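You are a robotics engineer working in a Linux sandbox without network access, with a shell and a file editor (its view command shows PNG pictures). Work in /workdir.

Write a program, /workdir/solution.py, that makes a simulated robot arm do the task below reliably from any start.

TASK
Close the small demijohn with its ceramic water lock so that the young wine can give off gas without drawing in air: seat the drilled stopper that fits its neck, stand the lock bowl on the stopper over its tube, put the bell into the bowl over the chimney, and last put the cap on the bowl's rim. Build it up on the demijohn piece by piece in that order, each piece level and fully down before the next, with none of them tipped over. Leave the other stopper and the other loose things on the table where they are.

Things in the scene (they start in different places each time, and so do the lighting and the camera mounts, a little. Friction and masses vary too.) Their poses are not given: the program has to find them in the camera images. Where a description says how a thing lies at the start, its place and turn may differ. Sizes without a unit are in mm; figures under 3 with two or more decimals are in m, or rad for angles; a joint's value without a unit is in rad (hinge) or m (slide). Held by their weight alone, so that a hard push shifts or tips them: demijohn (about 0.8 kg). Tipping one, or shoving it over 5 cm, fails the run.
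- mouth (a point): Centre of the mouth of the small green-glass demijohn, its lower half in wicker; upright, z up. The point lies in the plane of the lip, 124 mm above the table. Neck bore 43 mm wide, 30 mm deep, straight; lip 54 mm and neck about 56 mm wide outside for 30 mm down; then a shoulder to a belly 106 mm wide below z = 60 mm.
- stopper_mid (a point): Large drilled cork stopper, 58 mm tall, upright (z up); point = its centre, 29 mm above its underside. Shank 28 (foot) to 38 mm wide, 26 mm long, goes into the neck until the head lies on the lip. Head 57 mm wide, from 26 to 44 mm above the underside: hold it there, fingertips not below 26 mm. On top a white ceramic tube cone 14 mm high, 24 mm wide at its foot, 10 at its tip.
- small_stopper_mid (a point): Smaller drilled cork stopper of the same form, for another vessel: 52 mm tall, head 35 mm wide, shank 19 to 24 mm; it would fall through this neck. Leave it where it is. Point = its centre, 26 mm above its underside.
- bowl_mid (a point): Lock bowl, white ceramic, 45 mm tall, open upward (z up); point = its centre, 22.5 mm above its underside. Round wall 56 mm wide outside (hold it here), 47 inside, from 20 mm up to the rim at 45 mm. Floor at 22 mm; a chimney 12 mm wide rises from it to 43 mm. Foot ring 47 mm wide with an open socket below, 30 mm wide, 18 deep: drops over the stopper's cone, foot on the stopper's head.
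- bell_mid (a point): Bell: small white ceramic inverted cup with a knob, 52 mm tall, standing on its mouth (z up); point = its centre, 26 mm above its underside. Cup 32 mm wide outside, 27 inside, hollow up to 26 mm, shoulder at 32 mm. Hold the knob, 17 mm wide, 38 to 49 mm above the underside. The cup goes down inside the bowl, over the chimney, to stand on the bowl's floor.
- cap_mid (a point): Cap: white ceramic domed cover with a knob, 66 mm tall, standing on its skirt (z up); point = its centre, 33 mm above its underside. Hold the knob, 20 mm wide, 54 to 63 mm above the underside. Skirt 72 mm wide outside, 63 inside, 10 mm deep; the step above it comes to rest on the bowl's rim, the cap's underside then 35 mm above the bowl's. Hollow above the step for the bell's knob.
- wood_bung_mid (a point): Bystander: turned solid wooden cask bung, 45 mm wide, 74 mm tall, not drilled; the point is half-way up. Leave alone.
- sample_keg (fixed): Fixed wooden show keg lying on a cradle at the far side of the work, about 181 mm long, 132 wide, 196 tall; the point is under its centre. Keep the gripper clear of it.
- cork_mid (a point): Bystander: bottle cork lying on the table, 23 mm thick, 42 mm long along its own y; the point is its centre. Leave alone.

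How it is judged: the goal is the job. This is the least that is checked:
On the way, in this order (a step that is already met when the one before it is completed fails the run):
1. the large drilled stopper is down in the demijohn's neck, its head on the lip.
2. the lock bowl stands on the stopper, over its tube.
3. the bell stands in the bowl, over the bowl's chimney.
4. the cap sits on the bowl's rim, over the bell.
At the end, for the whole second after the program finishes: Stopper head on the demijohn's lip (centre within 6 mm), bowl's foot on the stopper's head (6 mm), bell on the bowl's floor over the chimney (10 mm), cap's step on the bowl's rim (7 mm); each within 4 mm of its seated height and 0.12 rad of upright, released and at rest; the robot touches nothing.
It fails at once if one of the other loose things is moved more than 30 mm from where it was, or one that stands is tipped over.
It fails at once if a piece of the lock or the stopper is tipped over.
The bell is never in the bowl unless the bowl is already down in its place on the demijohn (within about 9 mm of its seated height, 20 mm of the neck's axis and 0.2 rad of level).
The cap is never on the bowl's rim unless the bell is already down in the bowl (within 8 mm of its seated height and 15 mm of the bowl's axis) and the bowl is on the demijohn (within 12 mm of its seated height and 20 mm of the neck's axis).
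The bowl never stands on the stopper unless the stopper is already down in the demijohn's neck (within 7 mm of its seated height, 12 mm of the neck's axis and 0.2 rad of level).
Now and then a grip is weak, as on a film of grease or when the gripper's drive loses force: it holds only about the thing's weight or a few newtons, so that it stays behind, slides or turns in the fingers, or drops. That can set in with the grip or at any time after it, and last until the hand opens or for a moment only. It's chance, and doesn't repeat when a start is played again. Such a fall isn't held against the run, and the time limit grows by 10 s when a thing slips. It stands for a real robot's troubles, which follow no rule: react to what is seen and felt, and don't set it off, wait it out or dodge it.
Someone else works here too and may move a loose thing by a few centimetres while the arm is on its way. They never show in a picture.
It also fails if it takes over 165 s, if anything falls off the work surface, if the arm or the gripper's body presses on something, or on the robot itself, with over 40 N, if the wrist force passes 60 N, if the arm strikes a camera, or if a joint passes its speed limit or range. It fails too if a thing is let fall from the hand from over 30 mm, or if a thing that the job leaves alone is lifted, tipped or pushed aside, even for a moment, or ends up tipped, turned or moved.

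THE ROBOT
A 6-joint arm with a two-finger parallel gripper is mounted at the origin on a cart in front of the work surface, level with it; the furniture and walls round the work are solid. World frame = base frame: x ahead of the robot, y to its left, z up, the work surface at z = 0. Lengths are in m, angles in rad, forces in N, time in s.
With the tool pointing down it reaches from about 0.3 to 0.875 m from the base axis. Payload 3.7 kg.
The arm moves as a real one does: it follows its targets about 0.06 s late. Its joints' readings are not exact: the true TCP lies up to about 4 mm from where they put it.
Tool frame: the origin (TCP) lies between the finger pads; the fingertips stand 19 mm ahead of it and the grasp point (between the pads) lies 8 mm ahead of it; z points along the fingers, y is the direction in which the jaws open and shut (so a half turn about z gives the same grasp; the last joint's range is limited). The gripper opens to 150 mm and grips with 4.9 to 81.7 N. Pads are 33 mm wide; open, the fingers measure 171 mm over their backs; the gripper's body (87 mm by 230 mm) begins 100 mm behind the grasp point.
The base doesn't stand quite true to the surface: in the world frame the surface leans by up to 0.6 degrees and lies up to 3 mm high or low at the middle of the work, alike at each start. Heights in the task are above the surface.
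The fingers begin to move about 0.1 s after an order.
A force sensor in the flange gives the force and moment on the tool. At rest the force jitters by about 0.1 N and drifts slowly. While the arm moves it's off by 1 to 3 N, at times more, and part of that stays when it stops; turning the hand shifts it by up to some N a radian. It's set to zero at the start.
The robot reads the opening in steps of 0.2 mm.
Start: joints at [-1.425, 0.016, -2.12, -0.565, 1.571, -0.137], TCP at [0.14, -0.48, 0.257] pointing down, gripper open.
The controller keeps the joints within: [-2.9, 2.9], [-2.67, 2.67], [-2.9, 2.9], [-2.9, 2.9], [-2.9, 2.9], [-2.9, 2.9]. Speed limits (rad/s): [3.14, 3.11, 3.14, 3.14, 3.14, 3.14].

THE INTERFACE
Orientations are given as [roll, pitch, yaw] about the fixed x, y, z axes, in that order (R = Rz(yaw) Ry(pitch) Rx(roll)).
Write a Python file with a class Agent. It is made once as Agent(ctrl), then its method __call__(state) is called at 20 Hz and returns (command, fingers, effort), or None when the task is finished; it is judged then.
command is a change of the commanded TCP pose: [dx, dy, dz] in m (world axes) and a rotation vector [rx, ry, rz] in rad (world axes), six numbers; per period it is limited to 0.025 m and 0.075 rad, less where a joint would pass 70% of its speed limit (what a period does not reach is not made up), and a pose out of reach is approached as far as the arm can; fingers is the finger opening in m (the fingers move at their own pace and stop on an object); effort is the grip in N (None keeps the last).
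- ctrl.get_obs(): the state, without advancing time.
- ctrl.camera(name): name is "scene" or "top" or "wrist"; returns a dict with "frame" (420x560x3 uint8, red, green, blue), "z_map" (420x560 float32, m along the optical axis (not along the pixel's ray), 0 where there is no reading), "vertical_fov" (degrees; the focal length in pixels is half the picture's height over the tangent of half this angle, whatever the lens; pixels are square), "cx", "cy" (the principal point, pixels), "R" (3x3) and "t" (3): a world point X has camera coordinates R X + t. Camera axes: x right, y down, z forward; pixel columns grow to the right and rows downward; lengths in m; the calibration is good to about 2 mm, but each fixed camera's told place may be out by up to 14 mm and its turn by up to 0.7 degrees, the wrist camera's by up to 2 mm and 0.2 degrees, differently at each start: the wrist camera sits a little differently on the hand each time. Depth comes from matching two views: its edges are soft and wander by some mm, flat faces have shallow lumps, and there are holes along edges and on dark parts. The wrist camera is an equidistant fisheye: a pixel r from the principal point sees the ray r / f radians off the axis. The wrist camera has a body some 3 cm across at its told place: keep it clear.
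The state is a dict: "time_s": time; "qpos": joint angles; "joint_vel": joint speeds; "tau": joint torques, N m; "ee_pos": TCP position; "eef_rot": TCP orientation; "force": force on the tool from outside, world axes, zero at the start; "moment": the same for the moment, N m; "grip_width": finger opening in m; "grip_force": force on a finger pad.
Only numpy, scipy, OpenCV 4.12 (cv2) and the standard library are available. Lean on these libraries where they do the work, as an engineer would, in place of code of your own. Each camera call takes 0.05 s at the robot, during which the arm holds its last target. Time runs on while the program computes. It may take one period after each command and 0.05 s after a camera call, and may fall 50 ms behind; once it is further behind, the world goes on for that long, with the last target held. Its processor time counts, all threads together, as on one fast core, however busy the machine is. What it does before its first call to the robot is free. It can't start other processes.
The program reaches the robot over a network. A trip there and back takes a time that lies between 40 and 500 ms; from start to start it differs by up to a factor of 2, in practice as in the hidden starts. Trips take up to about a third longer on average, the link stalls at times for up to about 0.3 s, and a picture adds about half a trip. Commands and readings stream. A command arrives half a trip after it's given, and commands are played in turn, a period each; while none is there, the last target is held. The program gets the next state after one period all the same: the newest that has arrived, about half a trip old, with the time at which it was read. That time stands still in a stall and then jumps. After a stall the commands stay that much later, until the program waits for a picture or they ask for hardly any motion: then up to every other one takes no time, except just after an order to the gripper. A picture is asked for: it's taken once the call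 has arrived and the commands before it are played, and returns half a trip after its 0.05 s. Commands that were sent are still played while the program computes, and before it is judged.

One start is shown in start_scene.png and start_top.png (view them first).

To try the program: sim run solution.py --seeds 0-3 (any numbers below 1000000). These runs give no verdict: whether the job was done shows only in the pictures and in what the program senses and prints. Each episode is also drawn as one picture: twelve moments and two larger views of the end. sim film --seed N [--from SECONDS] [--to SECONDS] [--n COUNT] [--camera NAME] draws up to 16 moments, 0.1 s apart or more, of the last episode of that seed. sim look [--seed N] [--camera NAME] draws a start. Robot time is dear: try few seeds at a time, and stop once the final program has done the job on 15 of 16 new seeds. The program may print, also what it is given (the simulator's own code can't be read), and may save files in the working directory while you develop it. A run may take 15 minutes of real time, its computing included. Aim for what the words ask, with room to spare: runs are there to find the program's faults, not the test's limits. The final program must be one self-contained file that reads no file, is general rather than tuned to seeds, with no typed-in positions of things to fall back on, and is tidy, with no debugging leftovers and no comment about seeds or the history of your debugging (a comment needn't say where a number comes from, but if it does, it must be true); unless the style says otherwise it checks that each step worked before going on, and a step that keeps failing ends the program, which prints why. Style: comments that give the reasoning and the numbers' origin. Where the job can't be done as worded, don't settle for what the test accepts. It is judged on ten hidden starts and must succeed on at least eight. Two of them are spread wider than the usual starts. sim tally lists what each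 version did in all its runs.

View /workdir/start_scene.png

View /workdir/start_top.png

```bash
cd /workdir; ls -la; sim --help; sim run --help; sim look --help; sim film --help; nproc; python3 -c "import sys,scipy,numpy;print(sys.version,scipy.__version__,numpy.__version__)"; python3 -c "import matplotlib"
```

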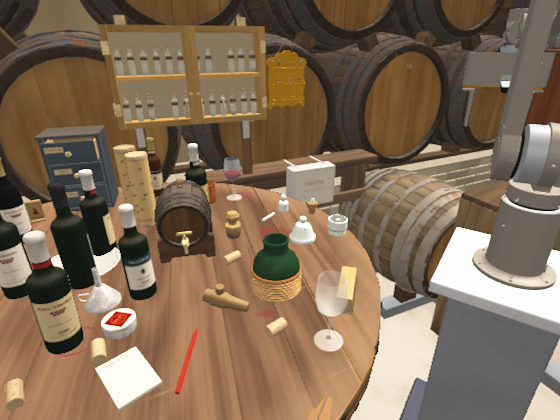

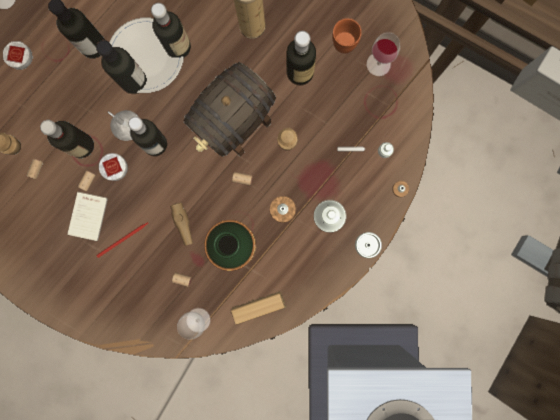

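```text
total 696
drwxr-xr-x  3 agent agent   4096 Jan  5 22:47 .
drwxr-xr-x 23 root  root    4096 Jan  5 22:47 ..
drwxr-xr-x  2 agent agent   4096 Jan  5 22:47 pics
-rw-r--r--  1 agent agent 370010 Jan  1  1970 start_scene.png
-rw-r--r--  1 agent agent 325661 Jan  1  1970 start_top.png
usage: sim [-h] {run,look,film,tally} ...

positional arguments:
  {run,look,film,tally}

options:
  -h, --help            show this help message and exit
usage: sim run [-h] [--seeds SEEDS] [--film] program

positional arguments:
  program

options:
  -h, --help     show this help message and exit
  --seeds SEEDS
  --film
usage: sim look [-h] [--seed SEED] [--camera CAMERA]

options:
  -h, --help       show this help message and exit
  --seed SEED
  --camera CAMERA
usage: sim film [-h] [--seed SEED] [--from START] [--to STOP] [--n N]
                [--camera CAMERA]

options:
  -h, --help       show this help message and exit
  --seed SEED
  --from START
  --to STOP
  --n N
  --camera CAMERA
4
3.13.15 (main, Aug  5 2026, 12:25:43) [GCC 15.3.0] 1.16.1 2.3.5
Traceback (most recent call last):
  File "<string>", line 1, in <module>
    import matplotlib
ModuleNotFoundError: No module named 'matplotlib'
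```

```bash
cd /workdir; for s in 0 1 2 3 4 5 6 7 8; do sim look --seed $s --camera top; done; sim look --seed 0 --camera wrist; ls pics; sim tally
```

```text
picture: /workdir/pics/look_1.png
picture: /workdir/pics/look_2.png
picture: /workdir/pics/look_3.png
picture: /workdir/pics/look_4.png
picture: /workdir/pics/look_5.png
picture: /workdir/pics/look_6.png
picture: /workdir/pics/look_7.png
picture: /workdir/pics/look_8.png
picture: /workdir/pics/look_9.png
picture: /workdir/pics/look_10.png
look_1.png
look_10.png
look_2.png
look_3.png
look_4.png
look_5.png
look_6.png
look_7.png
look_8.png
look_9.png
no runs yet
```

```bash
cd /workdir; mkdir -p dev; python3 -c "
import cv2,numpy as np
im=[cv2.imread(f'pics/look_{i}.png') for i in range(1,10)]
print(im[0].shape)
cv2.imwrite('dev/m.png',np.vstack([np.hstack(im[i*3:i*3+3]) for i in range(3)]))"
```

View /workdir/dev/m.png

View /workdir/pics/look_10.png

```text
(420, 560, 3)
```

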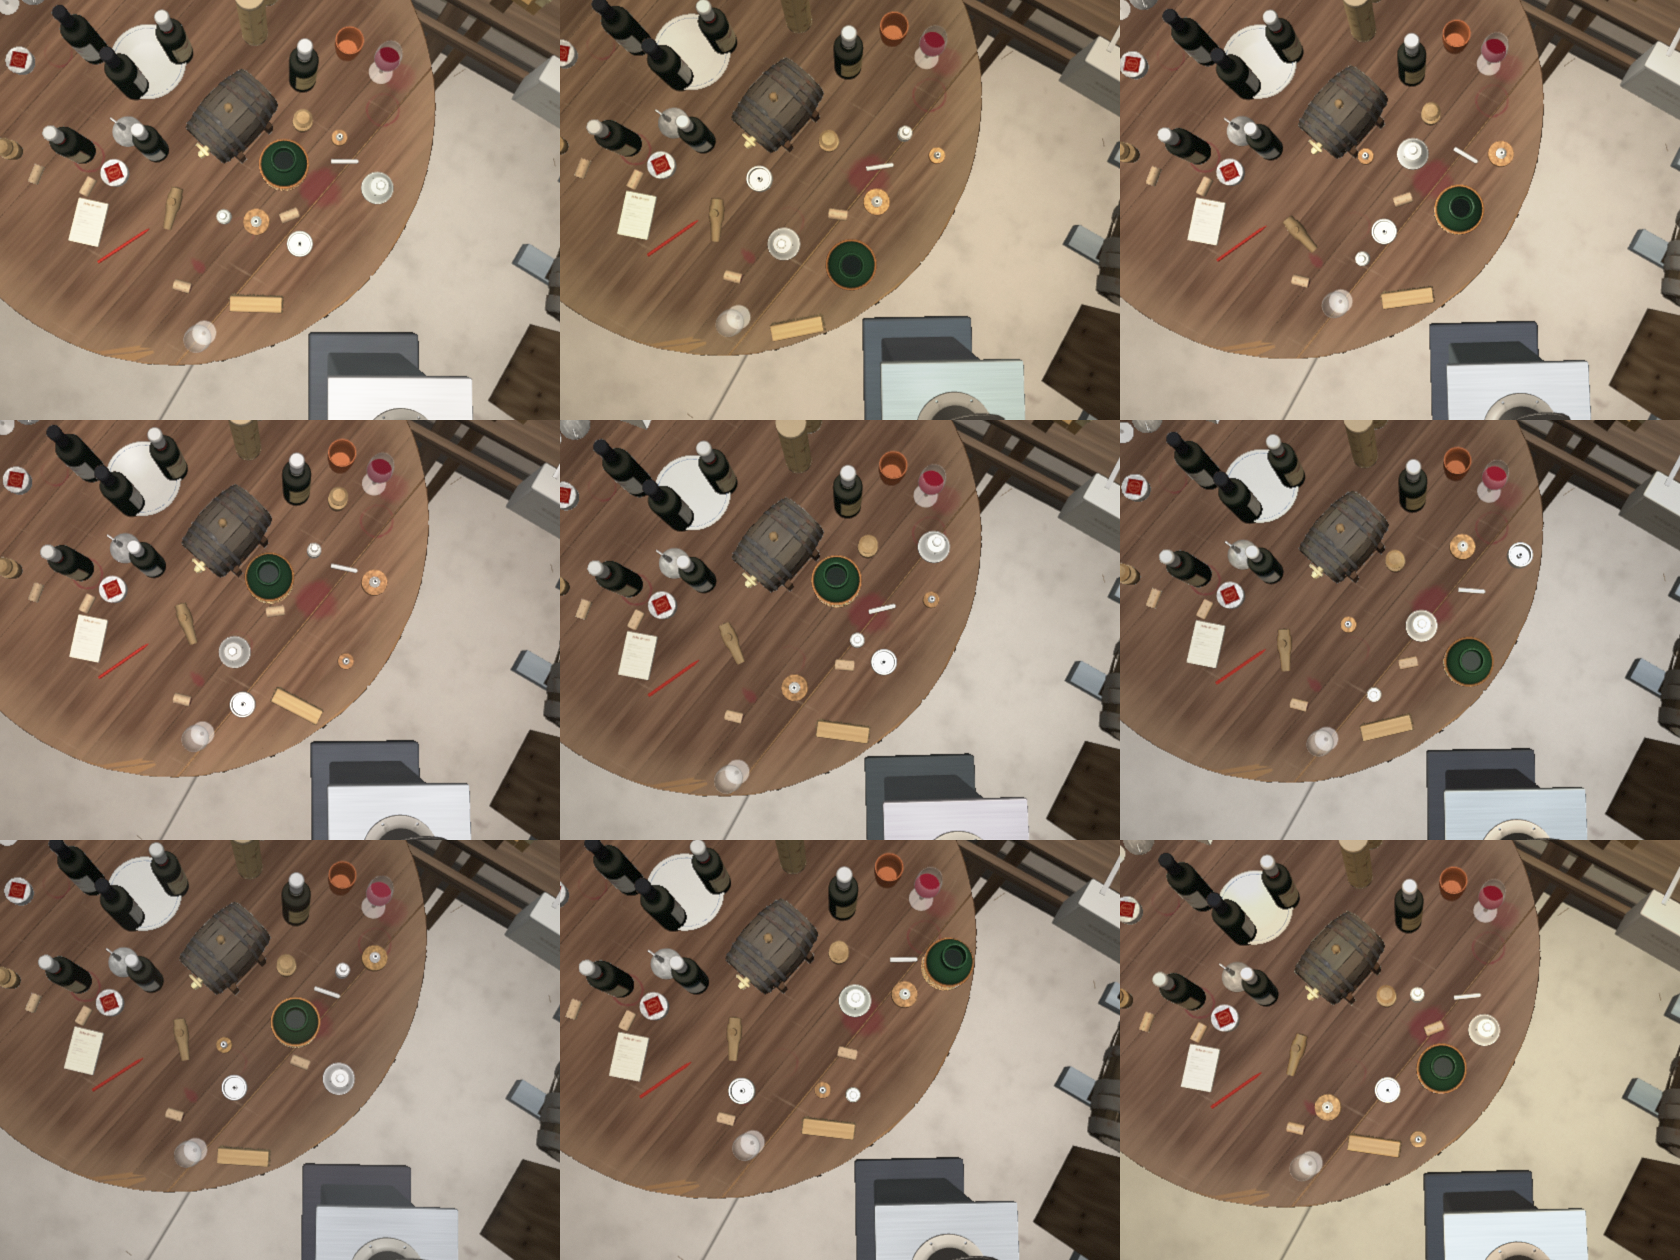

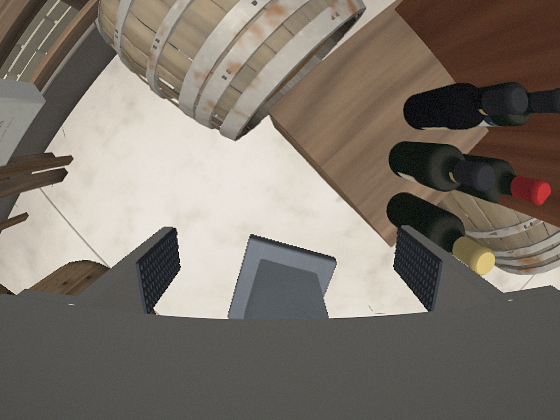

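```bash
cd /workdir; cat > dev/probe0.py <<'E'
import numpy as np, pickle, time, os
class Agent:
    def __init__(s, ctrl): s.c=ctrl
    def __call__(s, st):
        d={n:s.c.camera(n) for n in ('top','scene','wrist')}
        d['top2']=s.c.camera('top')
        d['st']=st
        print(st, s.c.get_obs()['time_s'])
        for n in ('top','scene','wrist'):
            c=d[n]; print(n,c['vertical_fov'],c['cx'],c['cy'],np.round(c['R'],3),-np.array(c['R']).T@c['t'])
        fn='dev/p0_%d.pkl'%(int(abs(d['top']['t'][0])*1e6))
        pickle.dump(d,open(fn,'wb')); print(fn, os.getcwd())
        return None
E
sim run dev/probe0.py --seeds 0-3; ls dev pics
```

```text
seed 0: ran (2.02 s)
  peaks (forces smoothed over 0.04 s; joint_speed as a share of its limit): {'wrist_N': 0.01, 'joint_speed': 0.0}
  printed:
    {'time_s': 0.0, 'qpos': array([-1.42481195,  0.01639547, -2.12044652, -0.56427113,  1.57080125,
           -0.13683211]), 'joint_vel': array([ 1.69909913e-03, -7.41777755e-04, -3.48636318e-03, -1.52478142e-03,
           -2.77221535e-03, -1.18884103e-05]), 'tau': array([-1.03017848e-02, -1.72006306e+01,  1.67976554e+01, -4.77605928e+00,
           -5.38423533e-03,  4.49605221e-03]), 'ee_pos': array([ 0.1394627 , -0.47961584,  0.25677414]), 'eef_rot': array([-3.14134572e+00,  1.75728454e-03, -1.28797963e+00]), 'force': array([0., 0., 0.]), 'moment': array([-7.20445265e-05, -1.01368950e-03,  6.13191323e-04]), 'grip_force': 0.0, 'grip_width': 0.149947} 0.675
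    top 37.12366104785125 288.7162468481216 209.215618922794 [[-0.003 -1.    -0.006]
     [-0.997  0.003 -0.074]
     [ 0.074  0.006 -0.997]] [0.42380564 0.24102056 1.41392349]
    scene 61.79132413761771 280.9525095231411 211.84356193350152 [[-0.856 -0.516 -0.025]
     [-0.211  0.393 -0.895]
     [ 0.472 -0.761 -0.446]] [0.07958343 0.86129782 0.47567049]
    wrist 65.70646984690485 279.492477059773 210.71137572975644 [[-0.961 -0.278 -0.001]
     [-0.271  0.935  0.228]
     [-0.063  0.219 -0.974]] [ 0.16385884 -0.54868995  0.44464952]
    dev/p0_250860.pkl /workdir
seed 1: ran (1.97 s)
  peaks (forces smoothed over 0.04 s; joint_speed as a share of its limit): {'wrist_N': 0.01, 'joint_speed': 0.0}
  printed:
    {'time_s': 0.0, 'qpos': array([-1.42479699,  0.01640918, -2.12046738, -0.56428602,  1.57080547,
           -0.13679254]), 'joint_vel': array([-0.00058375,  0.00086747, -0.00299947, -0.00028825,  0.00358024,
            0.00286854]), 'tau': array([-7.83364484e-03, -1.72155555e+01,  1.68032886e+01, -4.77436903e+00,
            7.19285666e-03,  1.05423201e-02]), 'ee_pos': array([ 0.13947016, -0.47960821,  0.25676034]), 'eef_rot': array([-3.14133892e+00,  1.77621430e-03, -1.28800423e+00]), 'force': array([0., 0., 0.]), 'moment': array([0.01174924, 0.00783237, 0.00442724]), 'grip_force': 0.0, 'grip_width': 0.149947} 0.6333
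    top 37.12366104785125 288.7162468481216 209.215618922794 [[-0.019 -1.    -0.007]
     [-0.999  0.019 -0.05 ]
     [ 0.05   0.006 -0.999]] [0.41366495 0.23342625 1.40305523]
    scene 61.79132413761771 280.9525095231411 211.84356193350152 [[-0.828 -0.56  -0.01 ]
     [-0.244  0.377 -0.894]
     [ 0.504 -0.738 -0.449]] [0.09920512 0.88205422 0.47078291]
    wrist 65.70646984690485 279.492477059773 210.71137572975644 [[-0.961 -0.278 -0.001]
     [-0.271  0.935  0.228]
     [-0.063  0.219 -0.974]] [ 0.16385857 -0.54869002  0.44464813]
    dev/p0_250678.pkl /workdir
seed 2: ran (1.92 s)
  peaks (forces smoothed over 0.04 s; joint_speed as a share of its limit): {'wrist_N': 0.01, 'joint_speed': 0.0}
  printed:
    {'time_s': 0.0, 'qpos': array([-1.42477686,  0.01640969, -2.12045776, -0.56427252,  1.5707892 ,
           -0.13678054]), 'joint_vel': array([-0.00099542, -0.00119362,  0.00191881,  0.00104022,  0.00198066,
           -0.00243927]), 'tau': array([-1.02608975e-02, -1.72255881e+01,  1.67972107e+01, -4.77628618e+00,
           -4.35148736e-03, -8.25514228e-03]), 'ee_pos': array([ 0.13947576, -0.47960668,  0.25676192]), 'eef_rot': array([-3.14135447e+00,  1.78278139e-03, -1.28799610e+00]), 'force': array([0., 0., 0.]), 'moment': array([-0.00018036,  0.00170691,  0.00128717]), 'grip_force': 0.0, 'grip_width': 0.149947} 0.6
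    top 37.12366104785125 288.7162468481216 209.215618922794 [[-0.031 -0.999 -0.014]
     [-0.997  0.032 -0.075]
     [ 0.075  0.012 -0.997]] [0.40702905 0.22180987 1.44079531]
    scene 61.79132413761771 280.9525095231411 211.84356193350152 [[-0.837 -0.547 -0.003]
     [-0.247  0.383 -0.89 ]
     [ 0.488 -0.744 -0.456]] [0.07235635 0.86743883 0.4763893 ]
    wrist 65.70646984690485 279.492477059773 210.71137572975644 [[-0.961 -0.278 -0.001]
     [-0.271  0.935  0.228]
     [-0.063  0.219 -0.974]] [ 0.16385728 -0.54869216  0.44464743]
    dev/p0_254648.pkl /workdir
seed 3: ran (1.97 s)
  peaks (forces smoothed over 0.04 s; joint_speed as a share of its limit): {'wrist_N': 0.01, 'joint_speed': 0.0}
  printed:
    {'time_s': 0.0, 'qpos': array([-1.42479136,  0.016407  , -2.1204727 , -0.56427422,  1.5708256 ,
           -0.13680042]), 'joint_vel': array([-0.00153907,  0.00193495,  0.0001808 ,  0.00169735, -0.00067178,
           -0.00166403]), 'tau': array([-1.97869134e-02, -1.72424439e+01,  1.67946465e+01, -4.76351715e+00,
            1.01936520e-03, -1.68877976e-03]), 'ee_pos': array([ 0.13947722, -0.47960142,  0.25675632]), 'eef_rot': array([-3.14131693e+00,  1.78826212e-03, -1.28799072e+00]), 'force': array([0., 0., 0.]), 'moment': array([-0.00924952,  0.00144873,  0.00705114]), 'grip_force': 0.0, 'grip_width': 0.149947} 0.625
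    top 37.12366104785125 288.7162468481216 209.215618922794 [[-0.012 -1.    -0.006]
     [-0.998  0.013 -0.058]
     [ 0.058  0.005 -0.998]] [0.42133428 0.22192957 1.43399527]
    scene 61.79132413761771 280.9525095231411 211.84356193350152 [[-0.828 -0.56   0.018]
     [-0.261  0.356 -0.897]
     [ 0.496 -0.748 -0.441]] [0.0845226  0.88088736 0.48130179]
    wrist 65.70646984690485 279.492477059773 210.71137572975644 [[-0.961 -0.278 -0.001]
     [-0.271  0.935  0.228]
     [-0.063  0.219 -0.974]] [ 0.16385829 -0.54869067  0.44464866]
    dev/p0_235412.pkl /workdir
4 run
dev:
m.png
p0_235412.pkl
p0_250678.pkl
p0_250860.pkl
p0_254648.pkl
probe0.py

pics:
look_1.png
look_10.png
look_2.png
look_3.png
look_4.png
look_5.png
look_6.png
look_7.png
look_8.png
look_9.png
```

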